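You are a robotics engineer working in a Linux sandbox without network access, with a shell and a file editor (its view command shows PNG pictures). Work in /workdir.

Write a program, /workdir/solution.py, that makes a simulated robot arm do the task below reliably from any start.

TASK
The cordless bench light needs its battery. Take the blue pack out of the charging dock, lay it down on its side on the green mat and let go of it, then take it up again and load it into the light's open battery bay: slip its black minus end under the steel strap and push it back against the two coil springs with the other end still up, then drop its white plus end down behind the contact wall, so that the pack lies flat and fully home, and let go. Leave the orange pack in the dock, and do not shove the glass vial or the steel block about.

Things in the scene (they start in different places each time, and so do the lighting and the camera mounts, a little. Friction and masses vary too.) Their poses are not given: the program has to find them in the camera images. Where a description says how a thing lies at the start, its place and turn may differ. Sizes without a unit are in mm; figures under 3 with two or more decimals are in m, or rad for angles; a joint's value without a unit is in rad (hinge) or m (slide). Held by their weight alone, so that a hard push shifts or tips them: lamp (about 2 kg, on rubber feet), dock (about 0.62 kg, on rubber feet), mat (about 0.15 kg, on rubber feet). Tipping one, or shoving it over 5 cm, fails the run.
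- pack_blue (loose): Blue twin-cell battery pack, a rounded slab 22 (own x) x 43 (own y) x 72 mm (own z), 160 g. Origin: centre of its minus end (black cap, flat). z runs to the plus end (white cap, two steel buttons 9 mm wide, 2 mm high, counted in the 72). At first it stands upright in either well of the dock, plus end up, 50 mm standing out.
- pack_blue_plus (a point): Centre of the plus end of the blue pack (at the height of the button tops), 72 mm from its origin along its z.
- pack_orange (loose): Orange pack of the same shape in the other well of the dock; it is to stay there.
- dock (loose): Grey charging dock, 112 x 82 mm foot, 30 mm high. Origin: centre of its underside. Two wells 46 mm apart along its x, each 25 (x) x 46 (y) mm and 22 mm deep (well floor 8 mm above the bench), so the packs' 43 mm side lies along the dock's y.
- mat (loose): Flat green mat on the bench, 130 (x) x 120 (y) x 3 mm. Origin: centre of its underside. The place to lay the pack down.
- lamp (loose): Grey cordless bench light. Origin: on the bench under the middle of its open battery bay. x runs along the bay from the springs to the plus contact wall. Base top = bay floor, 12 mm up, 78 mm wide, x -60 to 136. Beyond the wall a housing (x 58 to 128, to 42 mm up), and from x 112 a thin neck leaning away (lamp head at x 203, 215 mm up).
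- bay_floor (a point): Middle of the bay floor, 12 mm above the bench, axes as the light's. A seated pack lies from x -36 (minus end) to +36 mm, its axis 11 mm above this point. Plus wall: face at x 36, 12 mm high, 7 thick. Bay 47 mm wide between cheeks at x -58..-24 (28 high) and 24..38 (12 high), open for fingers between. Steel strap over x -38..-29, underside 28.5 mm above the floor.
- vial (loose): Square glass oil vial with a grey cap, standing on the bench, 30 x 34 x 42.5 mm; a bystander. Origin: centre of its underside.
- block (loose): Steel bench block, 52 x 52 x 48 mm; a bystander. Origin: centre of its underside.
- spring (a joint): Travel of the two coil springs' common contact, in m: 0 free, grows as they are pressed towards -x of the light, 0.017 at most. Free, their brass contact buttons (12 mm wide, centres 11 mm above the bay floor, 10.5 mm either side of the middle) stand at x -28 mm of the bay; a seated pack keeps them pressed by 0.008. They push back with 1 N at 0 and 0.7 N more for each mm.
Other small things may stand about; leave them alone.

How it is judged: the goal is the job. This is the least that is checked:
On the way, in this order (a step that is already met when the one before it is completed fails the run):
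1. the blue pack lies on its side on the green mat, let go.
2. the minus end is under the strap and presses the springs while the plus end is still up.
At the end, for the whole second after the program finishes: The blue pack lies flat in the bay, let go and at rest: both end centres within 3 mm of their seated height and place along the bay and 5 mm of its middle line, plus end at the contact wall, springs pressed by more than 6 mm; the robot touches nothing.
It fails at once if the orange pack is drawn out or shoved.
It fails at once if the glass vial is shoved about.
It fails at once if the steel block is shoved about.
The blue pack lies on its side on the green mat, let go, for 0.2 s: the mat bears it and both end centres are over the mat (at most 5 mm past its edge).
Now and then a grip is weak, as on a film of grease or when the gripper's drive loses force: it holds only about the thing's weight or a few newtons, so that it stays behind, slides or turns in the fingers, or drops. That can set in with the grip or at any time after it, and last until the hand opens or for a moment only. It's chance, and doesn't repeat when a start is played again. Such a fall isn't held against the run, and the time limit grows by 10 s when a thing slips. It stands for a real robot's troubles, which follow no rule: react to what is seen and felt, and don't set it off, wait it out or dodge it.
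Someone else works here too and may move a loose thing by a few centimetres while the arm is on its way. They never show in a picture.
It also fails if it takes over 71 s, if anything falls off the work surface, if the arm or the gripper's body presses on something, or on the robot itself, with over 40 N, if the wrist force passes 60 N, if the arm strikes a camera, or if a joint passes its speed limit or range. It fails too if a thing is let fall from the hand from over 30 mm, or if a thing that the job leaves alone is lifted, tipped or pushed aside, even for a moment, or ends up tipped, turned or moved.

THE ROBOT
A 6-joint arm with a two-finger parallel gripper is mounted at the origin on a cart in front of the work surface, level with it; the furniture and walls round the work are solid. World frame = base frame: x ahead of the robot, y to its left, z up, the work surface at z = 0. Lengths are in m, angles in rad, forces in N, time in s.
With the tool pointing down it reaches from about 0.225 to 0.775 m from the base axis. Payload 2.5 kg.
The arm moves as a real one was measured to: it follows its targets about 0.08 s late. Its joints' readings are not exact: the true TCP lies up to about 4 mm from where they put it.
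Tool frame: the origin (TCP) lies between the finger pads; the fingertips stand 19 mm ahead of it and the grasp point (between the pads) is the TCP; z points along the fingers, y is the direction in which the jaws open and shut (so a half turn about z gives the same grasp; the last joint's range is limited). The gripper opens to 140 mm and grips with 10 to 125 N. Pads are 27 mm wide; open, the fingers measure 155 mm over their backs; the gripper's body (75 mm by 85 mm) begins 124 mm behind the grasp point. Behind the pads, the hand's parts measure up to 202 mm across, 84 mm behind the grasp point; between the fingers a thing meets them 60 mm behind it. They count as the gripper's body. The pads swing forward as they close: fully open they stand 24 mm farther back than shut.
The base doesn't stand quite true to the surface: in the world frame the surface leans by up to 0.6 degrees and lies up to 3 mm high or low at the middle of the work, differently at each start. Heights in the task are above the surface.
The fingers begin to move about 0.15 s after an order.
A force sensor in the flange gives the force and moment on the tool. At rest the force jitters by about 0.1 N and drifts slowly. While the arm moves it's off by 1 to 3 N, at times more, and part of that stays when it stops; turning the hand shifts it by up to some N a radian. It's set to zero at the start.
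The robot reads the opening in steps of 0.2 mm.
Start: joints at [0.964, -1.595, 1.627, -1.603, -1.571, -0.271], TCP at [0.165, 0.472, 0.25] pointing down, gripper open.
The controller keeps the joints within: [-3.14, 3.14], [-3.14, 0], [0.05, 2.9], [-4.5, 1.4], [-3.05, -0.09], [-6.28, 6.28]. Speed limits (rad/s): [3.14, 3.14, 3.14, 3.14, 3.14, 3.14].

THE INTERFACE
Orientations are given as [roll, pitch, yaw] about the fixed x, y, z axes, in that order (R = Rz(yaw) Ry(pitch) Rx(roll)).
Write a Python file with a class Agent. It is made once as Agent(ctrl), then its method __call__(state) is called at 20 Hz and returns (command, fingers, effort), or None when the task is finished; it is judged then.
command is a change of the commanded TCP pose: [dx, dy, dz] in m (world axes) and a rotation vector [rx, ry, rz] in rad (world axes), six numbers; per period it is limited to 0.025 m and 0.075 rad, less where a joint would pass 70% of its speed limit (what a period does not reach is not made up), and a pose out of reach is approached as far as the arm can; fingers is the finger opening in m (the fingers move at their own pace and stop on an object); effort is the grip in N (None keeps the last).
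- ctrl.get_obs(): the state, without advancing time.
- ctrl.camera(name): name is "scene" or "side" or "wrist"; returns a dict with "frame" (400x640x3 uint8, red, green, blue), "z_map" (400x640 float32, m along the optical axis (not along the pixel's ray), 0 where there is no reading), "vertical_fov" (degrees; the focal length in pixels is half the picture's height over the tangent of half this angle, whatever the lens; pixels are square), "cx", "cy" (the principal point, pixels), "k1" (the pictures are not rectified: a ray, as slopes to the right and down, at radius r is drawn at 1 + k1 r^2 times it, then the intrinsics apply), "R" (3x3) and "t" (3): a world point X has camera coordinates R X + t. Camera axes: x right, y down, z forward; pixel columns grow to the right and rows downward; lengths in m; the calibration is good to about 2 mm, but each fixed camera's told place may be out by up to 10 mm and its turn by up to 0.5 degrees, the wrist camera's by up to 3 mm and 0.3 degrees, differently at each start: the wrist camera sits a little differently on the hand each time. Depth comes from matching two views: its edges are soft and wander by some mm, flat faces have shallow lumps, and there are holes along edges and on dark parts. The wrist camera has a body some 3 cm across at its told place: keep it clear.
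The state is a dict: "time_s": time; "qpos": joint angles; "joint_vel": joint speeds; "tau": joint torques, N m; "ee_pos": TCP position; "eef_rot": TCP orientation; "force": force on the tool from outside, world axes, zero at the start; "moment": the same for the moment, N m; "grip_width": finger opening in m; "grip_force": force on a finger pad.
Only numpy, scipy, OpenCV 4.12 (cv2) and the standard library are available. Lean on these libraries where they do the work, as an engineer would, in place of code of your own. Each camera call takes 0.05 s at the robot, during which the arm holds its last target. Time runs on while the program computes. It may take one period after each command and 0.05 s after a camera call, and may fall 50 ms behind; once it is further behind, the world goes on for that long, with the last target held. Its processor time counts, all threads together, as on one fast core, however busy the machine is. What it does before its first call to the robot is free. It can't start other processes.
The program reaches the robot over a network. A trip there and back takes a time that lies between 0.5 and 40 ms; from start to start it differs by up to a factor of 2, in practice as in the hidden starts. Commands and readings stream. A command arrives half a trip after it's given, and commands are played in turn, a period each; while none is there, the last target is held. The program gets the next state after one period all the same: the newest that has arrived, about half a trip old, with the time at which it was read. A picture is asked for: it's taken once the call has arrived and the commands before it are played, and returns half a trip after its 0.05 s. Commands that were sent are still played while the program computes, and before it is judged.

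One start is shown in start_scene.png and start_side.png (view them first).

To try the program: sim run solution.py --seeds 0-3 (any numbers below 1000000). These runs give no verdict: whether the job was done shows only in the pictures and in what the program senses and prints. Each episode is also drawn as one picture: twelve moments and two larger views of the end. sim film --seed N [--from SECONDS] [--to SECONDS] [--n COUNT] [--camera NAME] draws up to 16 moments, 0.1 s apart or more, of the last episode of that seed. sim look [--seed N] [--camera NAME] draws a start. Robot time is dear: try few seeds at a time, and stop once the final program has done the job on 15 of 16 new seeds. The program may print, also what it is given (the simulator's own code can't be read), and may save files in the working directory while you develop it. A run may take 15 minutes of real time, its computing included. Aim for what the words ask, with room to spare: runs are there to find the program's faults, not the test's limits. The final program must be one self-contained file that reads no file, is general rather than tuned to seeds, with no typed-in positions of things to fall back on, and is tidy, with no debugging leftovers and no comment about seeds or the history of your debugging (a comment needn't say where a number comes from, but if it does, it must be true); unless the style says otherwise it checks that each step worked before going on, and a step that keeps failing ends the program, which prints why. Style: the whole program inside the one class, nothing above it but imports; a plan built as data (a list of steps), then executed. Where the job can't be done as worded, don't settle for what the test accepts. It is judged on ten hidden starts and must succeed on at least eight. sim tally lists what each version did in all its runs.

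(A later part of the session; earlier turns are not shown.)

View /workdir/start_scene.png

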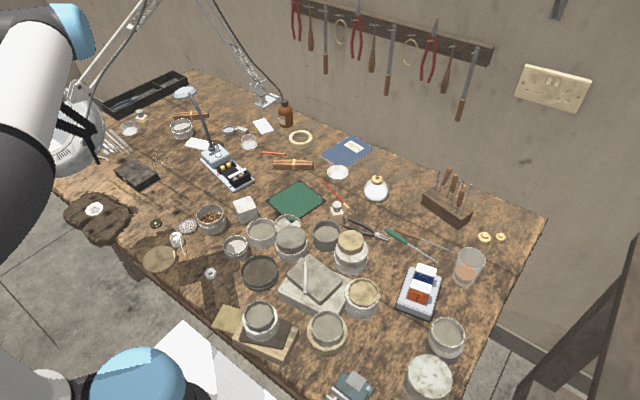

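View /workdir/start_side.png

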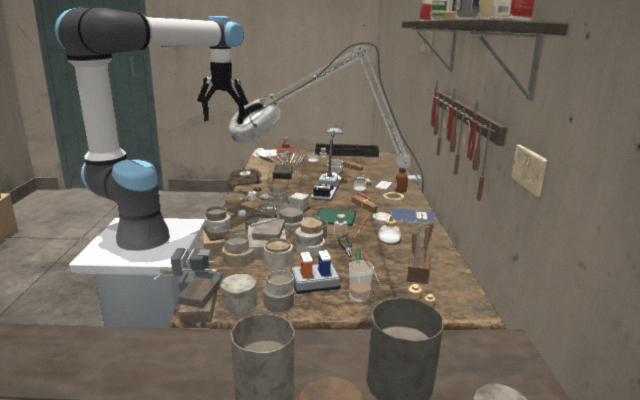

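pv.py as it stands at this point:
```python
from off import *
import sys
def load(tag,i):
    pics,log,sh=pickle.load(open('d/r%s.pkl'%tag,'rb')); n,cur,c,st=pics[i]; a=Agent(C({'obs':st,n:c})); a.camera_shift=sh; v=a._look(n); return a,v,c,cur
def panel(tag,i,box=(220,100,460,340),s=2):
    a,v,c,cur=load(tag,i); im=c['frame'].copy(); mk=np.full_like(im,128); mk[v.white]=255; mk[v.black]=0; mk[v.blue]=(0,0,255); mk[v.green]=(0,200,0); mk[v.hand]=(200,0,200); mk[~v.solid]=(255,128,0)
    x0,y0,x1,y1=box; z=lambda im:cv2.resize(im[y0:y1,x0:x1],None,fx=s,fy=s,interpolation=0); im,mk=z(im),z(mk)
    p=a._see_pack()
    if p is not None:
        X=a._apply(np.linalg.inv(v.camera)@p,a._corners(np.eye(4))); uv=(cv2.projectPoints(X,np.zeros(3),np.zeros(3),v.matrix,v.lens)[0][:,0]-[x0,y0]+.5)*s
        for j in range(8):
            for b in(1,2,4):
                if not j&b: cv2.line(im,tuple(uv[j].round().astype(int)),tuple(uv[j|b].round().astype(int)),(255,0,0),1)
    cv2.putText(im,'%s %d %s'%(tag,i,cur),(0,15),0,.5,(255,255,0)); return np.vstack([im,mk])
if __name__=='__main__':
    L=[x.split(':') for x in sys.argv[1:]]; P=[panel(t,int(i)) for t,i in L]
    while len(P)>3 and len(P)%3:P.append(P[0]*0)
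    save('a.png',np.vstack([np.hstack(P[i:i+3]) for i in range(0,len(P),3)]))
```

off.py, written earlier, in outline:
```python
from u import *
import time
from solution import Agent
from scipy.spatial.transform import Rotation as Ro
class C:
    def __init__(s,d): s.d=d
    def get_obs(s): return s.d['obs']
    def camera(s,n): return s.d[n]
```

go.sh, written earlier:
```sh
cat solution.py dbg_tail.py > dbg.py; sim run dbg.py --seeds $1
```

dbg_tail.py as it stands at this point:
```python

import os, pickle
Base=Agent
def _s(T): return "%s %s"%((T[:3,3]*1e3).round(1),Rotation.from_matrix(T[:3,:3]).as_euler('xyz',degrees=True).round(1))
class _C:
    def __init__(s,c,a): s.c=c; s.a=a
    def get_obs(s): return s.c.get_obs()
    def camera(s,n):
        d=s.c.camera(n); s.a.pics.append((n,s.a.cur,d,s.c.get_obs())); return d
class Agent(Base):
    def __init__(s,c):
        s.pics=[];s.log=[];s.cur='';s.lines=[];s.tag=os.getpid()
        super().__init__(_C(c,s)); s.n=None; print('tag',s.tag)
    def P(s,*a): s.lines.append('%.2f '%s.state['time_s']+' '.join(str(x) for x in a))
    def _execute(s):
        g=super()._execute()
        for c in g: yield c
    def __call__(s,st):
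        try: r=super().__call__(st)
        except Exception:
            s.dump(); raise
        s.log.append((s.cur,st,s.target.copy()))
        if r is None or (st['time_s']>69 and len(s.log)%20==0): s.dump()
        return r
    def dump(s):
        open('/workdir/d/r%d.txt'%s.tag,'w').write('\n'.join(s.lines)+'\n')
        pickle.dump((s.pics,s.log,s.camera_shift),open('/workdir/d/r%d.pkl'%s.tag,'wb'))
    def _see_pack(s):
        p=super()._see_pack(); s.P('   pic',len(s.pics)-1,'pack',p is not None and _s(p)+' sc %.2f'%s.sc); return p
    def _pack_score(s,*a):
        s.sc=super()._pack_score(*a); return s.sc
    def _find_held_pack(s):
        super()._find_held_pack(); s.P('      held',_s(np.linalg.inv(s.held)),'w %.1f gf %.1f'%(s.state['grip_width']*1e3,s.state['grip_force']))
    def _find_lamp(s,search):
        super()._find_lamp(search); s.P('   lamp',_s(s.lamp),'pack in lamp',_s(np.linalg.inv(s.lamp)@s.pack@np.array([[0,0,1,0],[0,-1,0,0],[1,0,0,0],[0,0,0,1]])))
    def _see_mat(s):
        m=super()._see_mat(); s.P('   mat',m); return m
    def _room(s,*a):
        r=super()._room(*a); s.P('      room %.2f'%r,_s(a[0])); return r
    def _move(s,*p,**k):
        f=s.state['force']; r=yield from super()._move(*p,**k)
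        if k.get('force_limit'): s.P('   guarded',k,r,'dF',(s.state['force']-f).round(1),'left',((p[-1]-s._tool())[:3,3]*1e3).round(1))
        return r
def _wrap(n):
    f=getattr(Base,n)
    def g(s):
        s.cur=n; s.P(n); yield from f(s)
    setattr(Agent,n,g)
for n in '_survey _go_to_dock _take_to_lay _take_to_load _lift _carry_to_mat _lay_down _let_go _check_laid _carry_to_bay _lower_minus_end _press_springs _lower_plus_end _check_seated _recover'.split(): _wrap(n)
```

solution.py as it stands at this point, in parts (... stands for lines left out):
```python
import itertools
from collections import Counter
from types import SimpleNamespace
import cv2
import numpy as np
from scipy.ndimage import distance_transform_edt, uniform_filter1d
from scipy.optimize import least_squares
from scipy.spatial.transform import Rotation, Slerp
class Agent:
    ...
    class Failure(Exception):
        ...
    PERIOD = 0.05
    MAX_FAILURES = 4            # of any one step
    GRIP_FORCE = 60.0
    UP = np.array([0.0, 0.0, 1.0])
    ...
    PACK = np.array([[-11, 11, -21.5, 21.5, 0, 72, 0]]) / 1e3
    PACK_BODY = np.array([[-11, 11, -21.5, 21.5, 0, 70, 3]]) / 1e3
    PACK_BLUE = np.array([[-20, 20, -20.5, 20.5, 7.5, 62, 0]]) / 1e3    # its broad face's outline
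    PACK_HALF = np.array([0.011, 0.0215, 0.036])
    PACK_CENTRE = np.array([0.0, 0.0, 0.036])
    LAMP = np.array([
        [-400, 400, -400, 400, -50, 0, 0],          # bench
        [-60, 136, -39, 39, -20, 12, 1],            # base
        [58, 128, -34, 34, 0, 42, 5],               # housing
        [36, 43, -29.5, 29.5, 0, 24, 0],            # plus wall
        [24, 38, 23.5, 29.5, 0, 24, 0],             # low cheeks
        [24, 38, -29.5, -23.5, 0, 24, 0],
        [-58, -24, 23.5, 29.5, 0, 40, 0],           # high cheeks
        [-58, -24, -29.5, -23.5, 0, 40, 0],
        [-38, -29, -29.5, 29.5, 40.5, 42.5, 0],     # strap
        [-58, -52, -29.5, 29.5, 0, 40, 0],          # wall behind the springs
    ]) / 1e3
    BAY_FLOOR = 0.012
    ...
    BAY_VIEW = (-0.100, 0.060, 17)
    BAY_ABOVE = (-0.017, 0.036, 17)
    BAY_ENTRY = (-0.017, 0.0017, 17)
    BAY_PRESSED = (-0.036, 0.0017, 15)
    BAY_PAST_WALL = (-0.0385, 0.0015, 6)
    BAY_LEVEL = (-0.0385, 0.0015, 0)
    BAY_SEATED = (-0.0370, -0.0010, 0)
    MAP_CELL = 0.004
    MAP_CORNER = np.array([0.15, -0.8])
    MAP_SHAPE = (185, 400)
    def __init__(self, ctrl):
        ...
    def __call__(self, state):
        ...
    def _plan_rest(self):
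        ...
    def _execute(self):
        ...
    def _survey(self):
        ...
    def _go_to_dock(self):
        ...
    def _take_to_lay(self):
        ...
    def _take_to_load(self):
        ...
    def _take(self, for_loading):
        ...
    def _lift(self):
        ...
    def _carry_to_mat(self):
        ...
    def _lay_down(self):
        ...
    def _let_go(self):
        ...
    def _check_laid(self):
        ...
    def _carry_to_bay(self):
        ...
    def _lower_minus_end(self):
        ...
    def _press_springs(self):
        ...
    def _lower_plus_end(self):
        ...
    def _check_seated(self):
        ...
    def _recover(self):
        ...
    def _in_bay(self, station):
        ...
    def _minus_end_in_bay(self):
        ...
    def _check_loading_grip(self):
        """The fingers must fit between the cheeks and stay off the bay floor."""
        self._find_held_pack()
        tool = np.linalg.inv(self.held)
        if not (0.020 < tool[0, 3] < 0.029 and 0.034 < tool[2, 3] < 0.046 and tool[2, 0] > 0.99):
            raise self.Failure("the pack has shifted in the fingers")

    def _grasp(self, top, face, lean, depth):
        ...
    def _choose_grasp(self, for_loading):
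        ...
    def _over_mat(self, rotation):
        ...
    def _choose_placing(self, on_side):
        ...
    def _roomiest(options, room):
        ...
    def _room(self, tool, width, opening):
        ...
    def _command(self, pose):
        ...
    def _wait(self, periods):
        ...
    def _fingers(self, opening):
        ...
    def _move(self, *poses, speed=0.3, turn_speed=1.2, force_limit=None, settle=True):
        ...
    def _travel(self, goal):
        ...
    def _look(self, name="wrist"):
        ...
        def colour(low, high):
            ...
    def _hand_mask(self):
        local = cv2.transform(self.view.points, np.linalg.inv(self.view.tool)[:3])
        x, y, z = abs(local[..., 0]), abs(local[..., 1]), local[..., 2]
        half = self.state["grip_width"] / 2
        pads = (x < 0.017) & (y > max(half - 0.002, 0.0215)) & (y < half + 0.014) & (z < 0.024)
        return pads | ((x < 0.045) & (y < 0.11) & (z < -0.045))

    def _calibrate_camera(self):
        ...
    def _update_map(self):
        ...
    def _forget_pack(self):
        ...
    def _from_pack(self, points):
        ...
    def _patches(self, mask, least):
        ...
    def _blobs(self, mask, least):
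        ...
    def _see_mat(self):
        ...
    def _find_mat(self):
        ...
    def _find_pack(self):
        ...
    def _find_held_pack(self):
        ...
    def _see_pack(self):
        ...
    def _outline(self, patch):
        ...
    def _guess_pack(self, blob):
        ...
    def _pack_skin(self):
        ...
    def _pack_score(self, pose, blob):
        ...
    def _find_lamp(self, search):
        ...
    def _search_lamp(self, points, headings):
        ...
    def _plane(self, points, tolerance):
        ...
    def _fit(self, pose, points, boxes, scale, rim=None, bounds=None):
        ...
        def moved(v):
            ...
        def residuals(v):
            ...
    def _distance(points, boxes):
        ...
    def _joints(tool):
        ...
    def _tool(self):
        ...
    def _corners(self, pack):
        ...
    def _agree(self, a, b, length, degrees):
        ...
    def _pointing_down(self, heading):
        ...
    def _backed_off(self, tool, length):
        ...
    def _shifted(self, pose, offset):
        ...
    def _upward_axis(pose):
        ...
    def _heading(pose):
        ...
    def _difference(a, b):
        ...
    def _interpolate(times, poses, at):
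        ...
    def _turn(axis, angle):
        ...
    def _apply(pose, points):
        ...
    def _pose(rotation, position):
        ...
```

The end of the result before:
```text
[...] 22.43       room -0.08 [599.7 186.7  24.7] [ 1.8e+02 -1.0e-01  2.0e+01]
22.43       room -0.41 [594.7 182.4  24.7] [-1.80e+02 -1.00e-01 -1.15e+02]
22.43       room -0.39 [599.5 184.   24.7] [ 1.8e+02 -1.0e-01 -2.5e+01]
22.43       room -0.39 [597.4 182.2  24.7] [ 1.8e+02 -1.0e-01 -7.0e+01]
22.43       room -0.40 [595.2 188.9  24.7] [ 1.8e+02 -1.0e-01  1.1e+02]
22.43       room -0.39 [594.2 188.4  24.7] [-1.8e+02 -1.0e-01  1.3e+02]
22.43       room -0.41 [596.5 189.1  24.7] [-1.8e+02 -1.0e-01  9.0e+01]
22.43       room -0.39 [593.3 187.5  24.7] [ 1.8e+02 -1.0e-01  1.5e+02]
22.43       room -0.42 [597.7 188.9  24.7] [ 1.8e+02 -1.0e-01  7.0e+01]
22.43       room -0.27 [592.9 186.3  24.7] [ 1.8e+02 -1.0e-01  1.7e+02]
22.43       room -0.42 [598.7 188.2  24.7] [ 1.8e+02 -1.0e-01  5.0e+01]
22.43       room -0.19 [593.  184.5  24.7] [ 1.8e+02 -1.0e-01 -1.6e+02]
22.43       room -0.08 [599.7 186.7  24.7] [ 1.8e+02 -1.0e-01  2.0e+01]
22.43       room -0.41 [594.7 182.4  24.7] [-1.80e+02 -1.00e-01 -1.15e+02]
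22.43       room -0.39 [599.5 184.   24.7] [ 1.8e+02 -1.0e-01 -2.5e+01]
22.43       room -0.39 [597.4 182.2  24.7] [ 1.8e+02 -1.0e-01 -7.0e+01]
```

```bash
cd /workdir; cat > o5.py <<'E'
from pv import *
tag=sys.argv[1]
pics,log,sh=pickle.load(open('d/r%s.pkl'%tag,'rb')); ims=[]
for i,(n,cur,c,st) in enumerate(pics):
    if i<2: continue
    a=Agent(C({'obs':st,n:c})); a.camera_shift=sh; v=a._look(n); a.pack=a._see_pack()
    if a.pack is None: continue
    a._update_map(); p=a.map[a.map[...,2]>.04]; p=p[np.linalg.norm(p[:,:2]-[.58,.2],axis=1)<.06]
    print(i,cur,len(p),(a._apply(np.linalg.inv(v.tool),p)*1e3).round()[:6].tolist())
E
python3 o5.py 1404
```

```text
2 _go_to_dock 0 []
3 _take_to_lay 0 []
4 _take_to_lay 0 []
5 _take_to_lay 0 []
6 _lift 0 []
7 _carry_to_mat 15 [[13.0, -21.0, -33.0], [13.0, -21.0, -38.0], [14.0, -21.0, -45.0], [13.0, -21.0, -16.0], [14.0, -21.0, -22.0], [14.0, -21.0, -28.0]]
8 _check_laid 0 []
9 _take_to_load 0 []
10 _take_to_load 0 []
11 _take_to_load 7 [[13.0, -21.0, -38.0], [13.0, -21.0, -45.0], [7.0, 20.0, -45.0], [10.0, 20.0, -44.0], [14.0, 21.0, -45.0], [-6.0, 21.0, -44.0]]
12 _lift 9 [[11.0, -21.0, -45.0], [13.0, -21.0, -44.0], [3.0, 20.0, -45.0], [6.0, 20.0, -45.0], [9.0, 20.0, -45.0], [12.0, 20.0, -44.0]]
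13 _carry_to_bay 0 []
14 _recover 0 []
15 _recover 0 []
16 _recover 0 []
17 _recover 0 []
```

```bash
cd /workdir; sed -i 's/(y > max(half - 0.002, 0.0215))/(y > half - 0.003)/; s/(x < 0.017) \& (y > half/(x < 0.018) \& (y > half/; s/(y < 0.11) \& (z < -0.045)/(y < 0.11) \& (z < -0.04)/; s/0.020 < tool\[0, 3\] < 0.029/0.009 < tool[0, 3] < 0.018/' solution.py; sed -i "s/; s.P('      room %.2f'%r,_s(a\[0\])); return r/\n        if r>.4: s.P('      room %.2f'%r,_s(a[0]))\n        return r/" dbg_tail.py;  rm d/r*; sh go.sh 0-1; for f in d/r*.txt; do sed -n '/_carry_to_bay/,$p' $f | head -70; done
```

```text
seed 0: ran (51.69 s, 1.93 s of it while the program computed)
  peaks (forces smoothed over 0.04 s; joint_speed as a share of its limit): {'wrist_N': 8.95, 'joint_speed': 0.53}
  printed:
    tag 1486
    26.7 s: 'press the springs' failed: the pack slipped in the fingers
    50.2 s: the pack is seated in the light.
seed 1: ran (29.9 s, 1.54 s of it while the program computed)
  peaks (forces smoothed over 0.04 s; joint_speed as a share of its limit): {'wrist_N': 7.9, 'joint_speed': 0.45}
  printed:
    tag 1488
    28.4 s: the pack is seated in the light.
seed 0 drawn, picture: /workdir/pics/film_14_0.png
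seed 1 drawn, picture: /workdir/pics/film_14_1.png
2 run
20.97 _carry_to_bay
22.35    pic 13 pack [491.5 289.1  94.4] [   0.2  -73.  -110.2] sc 0.98
22.35       held [12.1  0.2 39.7] [ -0.  -89.9   0. ] w 40.2 gf 59.1
22.35    lamp [528.1 387.6   2.1] [ 0.3  0.3 73.3] pack in lamp [-105.4    7.2   91.7] [ -0.2 -17.3  -3.3]
23.73    pic 14 pack [522.5 368.5  60.4] [  -0.2  -73.4 -106.2] sc 0.96
23.73       held [12.2  0.3 39.6] [ -0.  -89.9   0. ] w 40.2 gf 59.1
23.73    lamp [528.7 387.5   3.1] [ 0.2  0.4 73.3] pack in lamp [-20.4   0.8  57.2] [  0.1 -17.    0.1]
23.73 _lower_minus_end
25.19    guarded {'speed': 0.035, 'force_limit': 6} True dF [ 0.3  0.8 -0.2] left [0.2 0.1 0.3]
25.19 _press_springs
25.27    pic 15 pack [522.6 368.2  26.2] [  -0.9  -73.3 -105.5] sc 0.95
25.27       held [12.2  0.2 39.7] [ -0.  -89.9   0. ] w 40.2 gf 58.5
26.63    guarded {'speed': 0.018, 'force_limit': 15} True dF [ 2.3  6.  -0.4] left [-0.1 -0.7 -0.3]
26.72    pic 16 pack [517.4 354.2  26.1] [  -0.6  -74.6 -106.4] sc 0.82
26.72       held [13.3  0.7 37.2] [-180.   -89.5  180. ] w 40.0 gf 60.3
26.72 _recover
28.32    guarded {'speed': 0.12, 'force_limit': 20} True dF [-0.1  0.1 -0.6] left [-0.1 -0.  -0.1]
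28.75    pic 17 pack [524.  374.5  25. ] [  -1.   -75.6 -105.5] sc 0.99
28.75 _take_to_lay
28.75       room 1.08 [534.3 408.8  46.3] [-179.7  -14.4   73.5]
29.63    pic 18 pack [524.  375.1  25.4] [  -1.2  -75.5 -105.6] sc 1.00
29.63       room 1.08 [534.4 409.4  46.8] [-179.7  -14.5   73.2]
30.88    guarded {'speed': 0.06, 'force_limit': 8} True dF [-0.1 -0.3  1. ] left [0.1 0.  0.1]
30.96    pic 19 pack [524.1 375.7  25.7] [  -0.7  -75.6 -106. ] sc 0.96
31.49    pic 20 pack [524.6 375.6  25.5] [  -1.6  -75.5 -105.1] sc 0.97
31.49       held [12.1 -0.2 39.5] [  0. -90.  -0.] w 40.2 gf 59.9
31.49 _lift
32.09    guarded {'speed': 0.06, 'force_limit': 15} True dF [ 1.   1.7 -6.9] left [0.1 0.1 0.1]
32.17    pic 21 pack [523.8 375.6  39. ] [  -1.   -75.6 -105.7] sc 0.96
32.17       held [12.1  0.2 39.6] [  0. -90.  -0.] w 40.2 gf 59.4
32.73 _carry_to_mat
32.73       room 3.51 [570.5 190.3  28.8] [-180.    -0.    73.3]
34.36    pic 22 pack [558.6 152.5  46.4] [-135.7  -89.9   28.8] sc 0.95
34.36       held [12.2  0.2 39.5] [ -0.  -89.9   0. ] w 40.2 gf 59.4
34.36    mat [0.57203287 0.19601171 0.00566682]
34.36 _lay_down
35.26    guarded {'speed': 0.05, 'force_limit': 5} True dF [-0.5 -0.4 -0.3] left [0.2 0.  0.2]
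36.21    guarded {'speed': 0.006, 'force_limit': 2.5} False dF [-1.  -0.3  4. ] left [ 0.1 -0.  -2.6]
36.21 _let_go
37.31 _check_laid
37.74    pic 23 pack [561.6 160.9  16.4] [-155.5  -89.6   49.2] sc 1.00
37.74    mat [0.56940746 0.18650922 0.00569339]
37.74 _take_to_load
37.74       room 1.43 [572.9 199.3  27.9] [-179.9    0.3   73.7]
38.23    pic 24 pack [561.4 160.8  16.3] [-92.7 -89.6 -13.8] sc 0.90
38.23       room 1.39 [572.8 199.1  28. ] [-179.6    0.    73.6]
39.48    guarded {'speed': 0.06, 'force_limit': 8} True dF [-0.1  1.  -0.5] left [0.1 0.  0.1]
39.56    pic 25 pack [561.6 161.5  16.4] [-108.4  -89.7    1.8] sc 0.99
40.08    pic 26 pack [561.7 161.6  16.3] [-103.6  -89.6   -2.6] sc 0.98
40.08       held [12.2  0.3 39.2] [ -0.  -89.9   0. ] w 40.2 gf 59.8
40.08 _lift
40.63    guarded {'speed': 0.06, 'force_limit': 15} True dF [ 0.4  0.3 -6.6] left [ 0.1 -0.   0.1]
40.72    pic 27 pack [561.2 161.6  29.7] [-103.2  -89.7   -3.3] sc 0.96
40.72       held [12.1  0.3 39.2] [ -0. -90.   0.] w 40.2 gf 59.2
41.27 _carry_to_bay
42.60    pic 28 pack [498.8 288.8  84.9] [-1.000e-01 -7.330e+01 -1.066e+02] sc 0.95
42.60       held [12.1  0.3 39.5] [ 180.  -90. -180.] w 40.2 gf 59.2
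42.60    lamp [527.9 387.7   2.1] [ 0.2  0.3 73.2] pack in lamp [-103.5   -0.3   82.3] [  0.  -17.    0.1]
43.94    pic 29 pack [522.3 368.5  60.4] [  -0.4  -73.3 -106.4] sc 0.97
43.94       held [12.2  0.3 39.5] [ 180.  -90. -180.] w 40.2 gf 59.2
43.94    lamp [528.8 387.6   3.1] [ 0.2  0.4 73.3] pack in lamp [-20.6   1.   57.2] [  0.  -17.1  -0.1]
43.94 _lower_minus_end
45.41    guarded {'speed': 0.035, 'force_limit': 6} True dF [0.2 0.3 0. ] left [0.2 0.1 0.3]
45.41 _press_springs
45.49    pic 30 pack [522.6 368.2  26.2] [  -0.7  -73.4 -106.1] sc 0.99
45.49       held [12.2 -0.2 39.4] [ -0. -90.   0.] w 40.2 gf 59.2
46.79    guarded {'speed': 0.018, 'force_limit': 15} True dF [3.3 8.  0. ] left [-0.2 -0.9 -0.4]
46.88    pic 31 pack [516.5 352.1  27.1] [  -1.2  -75.2 -106.1] sc 0.78
46.88       held [12.2  0.1 39. ] [ -0. -90.   0.] w 40.2 gf 59.3
46.88 _lower_plus_end
19.43 _carry_to_bay
20.82    pic 13 pack [576.3 304.9  82.1] [  0.4 -73.  -70.1] sc 0.98
20.82       held [12.1  0.1 39.7] [-180.   -89.9  180. ] w 40.2 gf 59.3
20.82    lamp [533.6 395.8  -2.2] [  0.6   0.5 105.6] pack in lamp [-99.7 -15.6  83.6] [ -0.6 -17.4   4.5]
22.18    pic 14 pack [539.3 377.   56.2] [ -2.  -73.4 -72.2] sc 0.95
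22.18       held [12.1  0.3 39.6] [ 180.   -89.9 -180. ] w 40.2 gf 59.4
22.18    lamp [534.1 395.6  -1.4] [  0.6   0.6 105.4] pack in lamp [-19.8   0.7  57.5] [  0.  -17.2   0.3]
22.18 _lower_minus_end
23.62    guarded {'speed': 0.035, 'force_limit': 6} True dF [0.3 0.7 1. ] left [0.2 0.1 0.3]
23.62 _press_springs
23.72    pic 15 pack [539.3 376.4  21.9] [ -1.9 -73.5 -72.2] sc 0.97
23.72       held [12.1  0.2 39.7] [ 180.   -89.9 -180. ] w 40.2 gf 59.4
25.02    guarded {'speed': 0.018, 'force_limit': 15} True dF [-1.4  7.3  0.3] left [ 0.5 -1.  -0. ]
25.12    pic 16 pack [543.6 360.2  22.6] [ -1.4 -75.3 -72.9] sc 0.80
25.12       held [12.   0.3 39.2] [-180.   -89.9  180. ] w 40.2 gf 59.3
25.12 _lower_plus_end
26.57    guarded {'speed': 0.02, 'turn_speed': 0.25, 'force_limit': 12} True dF [0.3 0.1 1.3] left [ 0.4 -1.1 -0. ]
27.02    guarded {'speed': 0.005, 'force_limit': 4} False dF [ 0.6 -4.   0.7] left [ 0.1 -0.2 -2.3]
27.02 _let_go
28.17 _check_seated
28.41    pic 17 pack [544.2 360.   22.4] [-132.2  -89.5   57.9] sc 0.91
28.41    lamp [534.7 394.8  -1. ] [  0.5   0.6 105.4] pack in lamp [-36.4   0.3  23.1] [-0.1 -0.3  0.3]
```

```bash
cd /workdir; tail -n 8 d/r1486.txt; cat > fl.py <<'E'
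from off import *
import sys
pics,log,sh=pickle.load(open('d/r%s.pkl'%sys.argv[1],'rb'));t0,t1=float(sys.argv[2]),float(sys.argv[3]);k=int(sys.argv[4]) if len(sys.argv)>4 else 1
L=[l for l in log if t0<l[1]['time_s']<t1];f0=L[0][1]['force'];p0=L[0][1]['ee_pos'];yaw=L[0][1]['eef_rot'][2];R=Ro.from_euler('z',yaw).as_matrix()
for cur,st,T in L[::k]: print('%.2f %-16s'%(st['time_s'],cur),'p',((st['ee_pos']-p0)@R*1e3).round(1),'lag',((T[:3,3]-st['ee_pos'])@R*1e3).round(1),'F',((st['force']-f0)@R).round(1),'w %.1f gf %.0f'%(st['grip_width']*1e3,st['grip_force']))
E
python3 fl.py 1488 23.6 28.2 2; python3 fl.py 1486 25.2 26.9 2; python3 pv.py 1486:13 1486:16 1486:17 1488:14 1488:16 1488:17
```

View /workdir/a.png

View /workdir/pics/film_14_1.png

```text
46.88       held [12.2  0.1 39. ] [ -0. -90.   0.] w 40.2 gf 59.3
46.88 _lower_plus_end
48.27    guarded {'speed': 0.02, 'turn_speed': 0.25, 'force_limit': 12} True dF [-1.6 -0.9 -0.8] left [-0.2 -1.  -0.3]
48.83    guarded {'speed': 0.005, 'force_limit': 4} False dF [ 0.7 -1.3 -1.6] left [-0.1 -0.7 -2.4]
48.83 _let_go
49.98 _check_seated
50.21    pic 32 pack [517.3 352.3  27. ] [-121.6  -89.7   14.8] sc 0.93
50.21    lamp [528.8 387.    3.5] [ 0.1  0.3 73.3] pack in lamp [-36.7   1.1  23.2] [ 0.1 -0.2 -0.1]
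23.62 _press_springs   p [0. 0. 0.] lag [-0.2 -0.2  0.3] F [0. 0. 0.] w 40.2 gf 59
23.82 _press_springs   p [-0.1 -0.   0. ] lag [-1.7 -0.2  0.2] F [0.  0.1 0.1] w 40.2 gf 59
23.92 _press_springs   p [-0.8 -0.  -0. ] lag [-2.7 -0.2  0.1] F [-0.1  0.3 -0.4] w 40.2 gf 59
24.02 _press_springs   p [-2.5 -0.  -0.1] lag [-2.8 -0.2  0.1] F [ 0.6  0.  -0.7] w 40.2 gf 59
24.12 _press_springs   p [-4.2 -0.  -0.2] lag [-2.8 -0.2  0.1] F [-0.2  0.2 -0.6] w 40.2 gf 59
24.22 _press_springs   p [-6.  -0.  -0.3] lag [-2.8 -0.2  0.1] F [ 0.5  0.4 -0.1] w 40.2 gf 59
24.32 _press_springs   p [-7.6 -0.  -0.3] lag [-3.  -0.2  0.1] F [ 1.1  0.4 -0.1] w 40.2 gf 59
24.42 _press_springs   p [-9.2 -0.  -0.3] lag [-3.2 -0.2  0. ] F [ 3.   0.3 -0.4] w 40.2 gf 59
24.52 _press_springs   p [-10.8   0.   -0.4] lag [-3.3 -0.2 -0. ] F [ 4.2 -0.4 -0.7] w 40.2 gf 59
24.62 _press_springs   p [-12.5   0.   -0.4] lag [-3.5 -0.2 -0.1] F [ 5.  -0.1 -0.6] w 40.2 gf 59
24.72 _press_springs   p [-14.1   0.   -0.5] lag [-3.4 -0.2 -0.1] F [ 6.7 -0.3  0. ] w 40.2 gf 59
24.82 _press_springs   p [-15.6   0.   -0.5] lag [-2.1 -0.2 -0.1] F [ 7.1 -0.1 -0.1] w 40.2 gf 59
24.92 _press_springs   p [-16.5   0.   -0.6] lag [-1.2 -0.2 -0. ] F [ 7.5 -0.3  0. ] w 40.2 gf 59
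25.02 _lower_plus_end  p [-16.6   0.1  -0.6] lag [-1.1 -0.2 -0.2] F [ 7.4 -0.5  0.1] w 40.2 gf 59
25.27 _lower_plus_end  p [-16.6   0.1  -0.6] lag [-0.9 -0.3 -0.9] F [ 7.1 -0.5  0.5] w 40.2 gf 59
25.37 _lower_plus_end  p [-16.6   0.1  -1. ] lag [-0.6 -0.3 -1.3] F [7.4 0.  0.4] w 40.2 gf 59
25.47 _lower_plus_end  p [-16.3   0.1  -1.8] lag [-0.6 -0.2 -1.4] F [7.8 0.3 1. ] w 40.2 gf 59
25.57 _lower_plus_end  p [-16.    0.1  -2.6] lag [-0.7 -0.2 -1.5] F [ 8. -0.  1.] w 40.2 gf 59
25.67 _lower_plus_end  p [-15.7   0.   -3.5] lag [-0.8 -0.2 -1.5] F [ 7.8 -0.6  1.4] w 40.2 gf 59
25.77 _lower_plus_end  p [-15.4   0.   -4.3] lag [-0.8 -0.2 -1.5] F [ 8.5 -0.3  1.7] w 40.2 gf 59
25.87 _lower_plus_end  p [-15.2   0.   -5.2] lag [-0.6 -0.2 -1.5] F [ 8.8 -0.3  1.8] w 40.2 gf 59
25.97 _lower_plus_end  p [-14.9  -0.   -6.1] lag [-0.4 -0.1 -1.6] F [ 8.1 -0.8  2.4] w 40.2 gf 59
26.07 _lower_plus_end  p [-14.4  -0.   -7. ] lag [-0.2 -0.1 -1.6] F [ 7.4 -0.8  2.5] w 40.2 gf 59
26.17 _lower_plus_end  p [-13.9  -0.   -7.8] lag [-0.2 -0.1 -1.6] F [8.4 0.  2.6] w 40.2 gf 60
26.27 _lower_plus_end  p [-13.3  -0.1  -8.8] lag [-0.3 -0.1 -1.5] F [ 7.4 -0.9  2.4] w 40.2 gf 60
26.37 _lower_plus_end  p [-12.7  -0.   -9.7] lag [-0.8 -0.1 -0.7] F [ 8.3 -0.6  1.6] w 40.2 gf 59
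26.47 _lower_plus_end  p [-12.2   0.  -10.3] lag [-1.2 -0.1 -0.1] F [ 8.1 -0.4  1.3] w 40.2 gf 59
26.57 _lower_plus_end  p [-12.3   0.  -10.3] lag [-1.1 -0.1 -0.1] F [ 7.5 -0.7  1.5] w 40.2 gf 59
26.67 _lower_plus_end  p [-12.4  -0.  -10.4] lag [-0.8 -0.1 -0.4] F [ 7.3 -0.5  2. ] w 40.2 gf 59
26.77 _lower_plus_end  p [-12.3   0.  -10.5] lag [-0.7 -0.1 -0.7] F [7.1 0.1 2.3] w 40.2 gf 59
26.87 _lower_plus_end  p [-12.1  -0.  -10.7] lag [-0.1  0.   0.1] F [5.5 1.9 8. ] w 40.2 gf 60
26.97 _lower_plus_end  p [-11.8  -0.  -10.6] lag [-0.5 -0.  -0.1] F [3.6 0.  2. ] w 40.2 gf 60
27.07 _let_go          p [-11.7  -0.  -10.6] lag [-0.5 -0.  -0.1] F [ 3.1 -0.2  2.5] w 40.2 gf 60
27.17 _let_go          p [-11.8  -0.  -10.6] lag [-0.5 -0.  -0.1] F [ 3.3 -0.2  2.6] w 40.2 gf 60
27.27 _let_go          p [-12.    0.1 -10.7] lag [-0.2 -0.1  0.1] F [0.5 0.4 2.4] w 52.2 gf 0
27.37 _let_go          p [-12.2  -0.  -10.6] lag [ 0.  -0.   2.3] F [0.6 0.3 2.4] w 61.0 gf 0
27.47 _let_go          p [-12.2   0.1  -9.9] lag [ 0.1 -0.2  7.1] F [0.4 0.6 1.6] w 61.0 gf 0
27.57 _let_go          p [-12.2   0.1  -6.5] lag [ 0.1 -0.3 12.2] F [0.9 0.6 2. ] w 61.0 gf 0
27.67 _let_go          p [-12.1   0.    0.2] lag [ 0.2 -0.3 16.5] F [ 0.2 -0.   2.6] w 61.0 gf 0
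27.77 _let_go          p [-12.   -0.1   9.9] lag [ 0.2 -0.3 17.7] F [1.  0.6 2.2] w 61.0 gf 0
27.87 _let_go          p [-11.9  -0.3  20.8] lag [ 0.2 -0.2 16.9] F [1.2 0.7 2. ] w 61.0 gf 0
27.97 _let_go          p [-11.8  -0.5  31.6] lag [ 0.1 -0.1 13.1] F [1.2 0.2 2.9] w 61.0 gf 0
28.07 _let_go          p [-11.7  -0.6  40.6] lag [0. 0. 8.] F [ 0.3 -0.3  2.9] w 61.0 gf 0
28.17 _check_seated    p [-11.7  -0.7  46.4] lag [0.  0.1 2.9] F [ 1.1 -0.1  2.6] w 61.0 gf 0
25.38 _press_springs   p [0. 0. 0.] lag [-0.8 -0.1  0.2] F [0. 0. 0.] w 40.2 gf 58
25.48 _press_springs   p [-0.4  0.  -0. ] lag [-2.1 -0.1  0.1] F [0.2 0.2 0.5] w 40.2 gf 58
25.58 _press_springs   p [-1.8  0.  -0.1] lag [-2.6 -0.1  0.1] F [ 0.1 -0.6 -0. ] w 40.2 gf 58
25.68 _press_springs   p [-3.5  0.  -0.2] lag [-2.6 -0.1  0.1] F [0.  0.6 0.5] w 40.2 gf 58
25.78 _press_springs   p [-5.3  0.  -0.3] lag [-2.6 -0.1  0.1] F [0.5 0.2 1.1] w 40.2 gf 58
25.88 _press_springs   p [-6.9  0.  -0.3] lag [-2.7 -0.1 -0. ] F [1.8 0.3 0.6] w 40.2 gf 58
25.98 _press_springs   p [-8.6  0.  -0.3] lag [-2.9 -0.1 -0.1] F [2.8 0.1 1.5] w 40.2 gf 58
26.08 _press_springs   p [-10.2   0.1  -0.3] lag [-3.  -0.1 -0.2] F [3.7 0.1 1.8] w 40.2 gf 58
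26.18 _press_springs   p [-11.9   0.1  -0.3] lag [-3.2 -0.1 -0.3] F [4.3 0.1 1.5] w 40.2 gf 58
26.28 _press_springs   p [-13.5   0.   -0.3] lag [-3.3 -0.1 -0.4] F [3.8 0.2 0.5] w 40.0 gf 60
26.38 _press_springs   p [-15.3   0.1  -0.4] lag [-2.4 -0.1 -0.4] F [4.6 0.1 0.5] w 40.0 gf 60
26.48 _press_springs   p [-16.6   0.1  -0.5] lag [-1.1 -0.1 -0.3] F [ 6.  -0.3  0.6] w 40.0 gf 60
26.58 _press_springs   p [-17.    0.1  -0.5] lag [-0.7 -0.1 -0.3] F [ 6.3 -0.1  0.3] w 40.0 gf 60
26.82 _recover         p [-17.    0.1  -0.5] lag [-0.7 -0.1 -0.3] F [ 6.3 -0.5  0.4] w 40.0 gf 60
```

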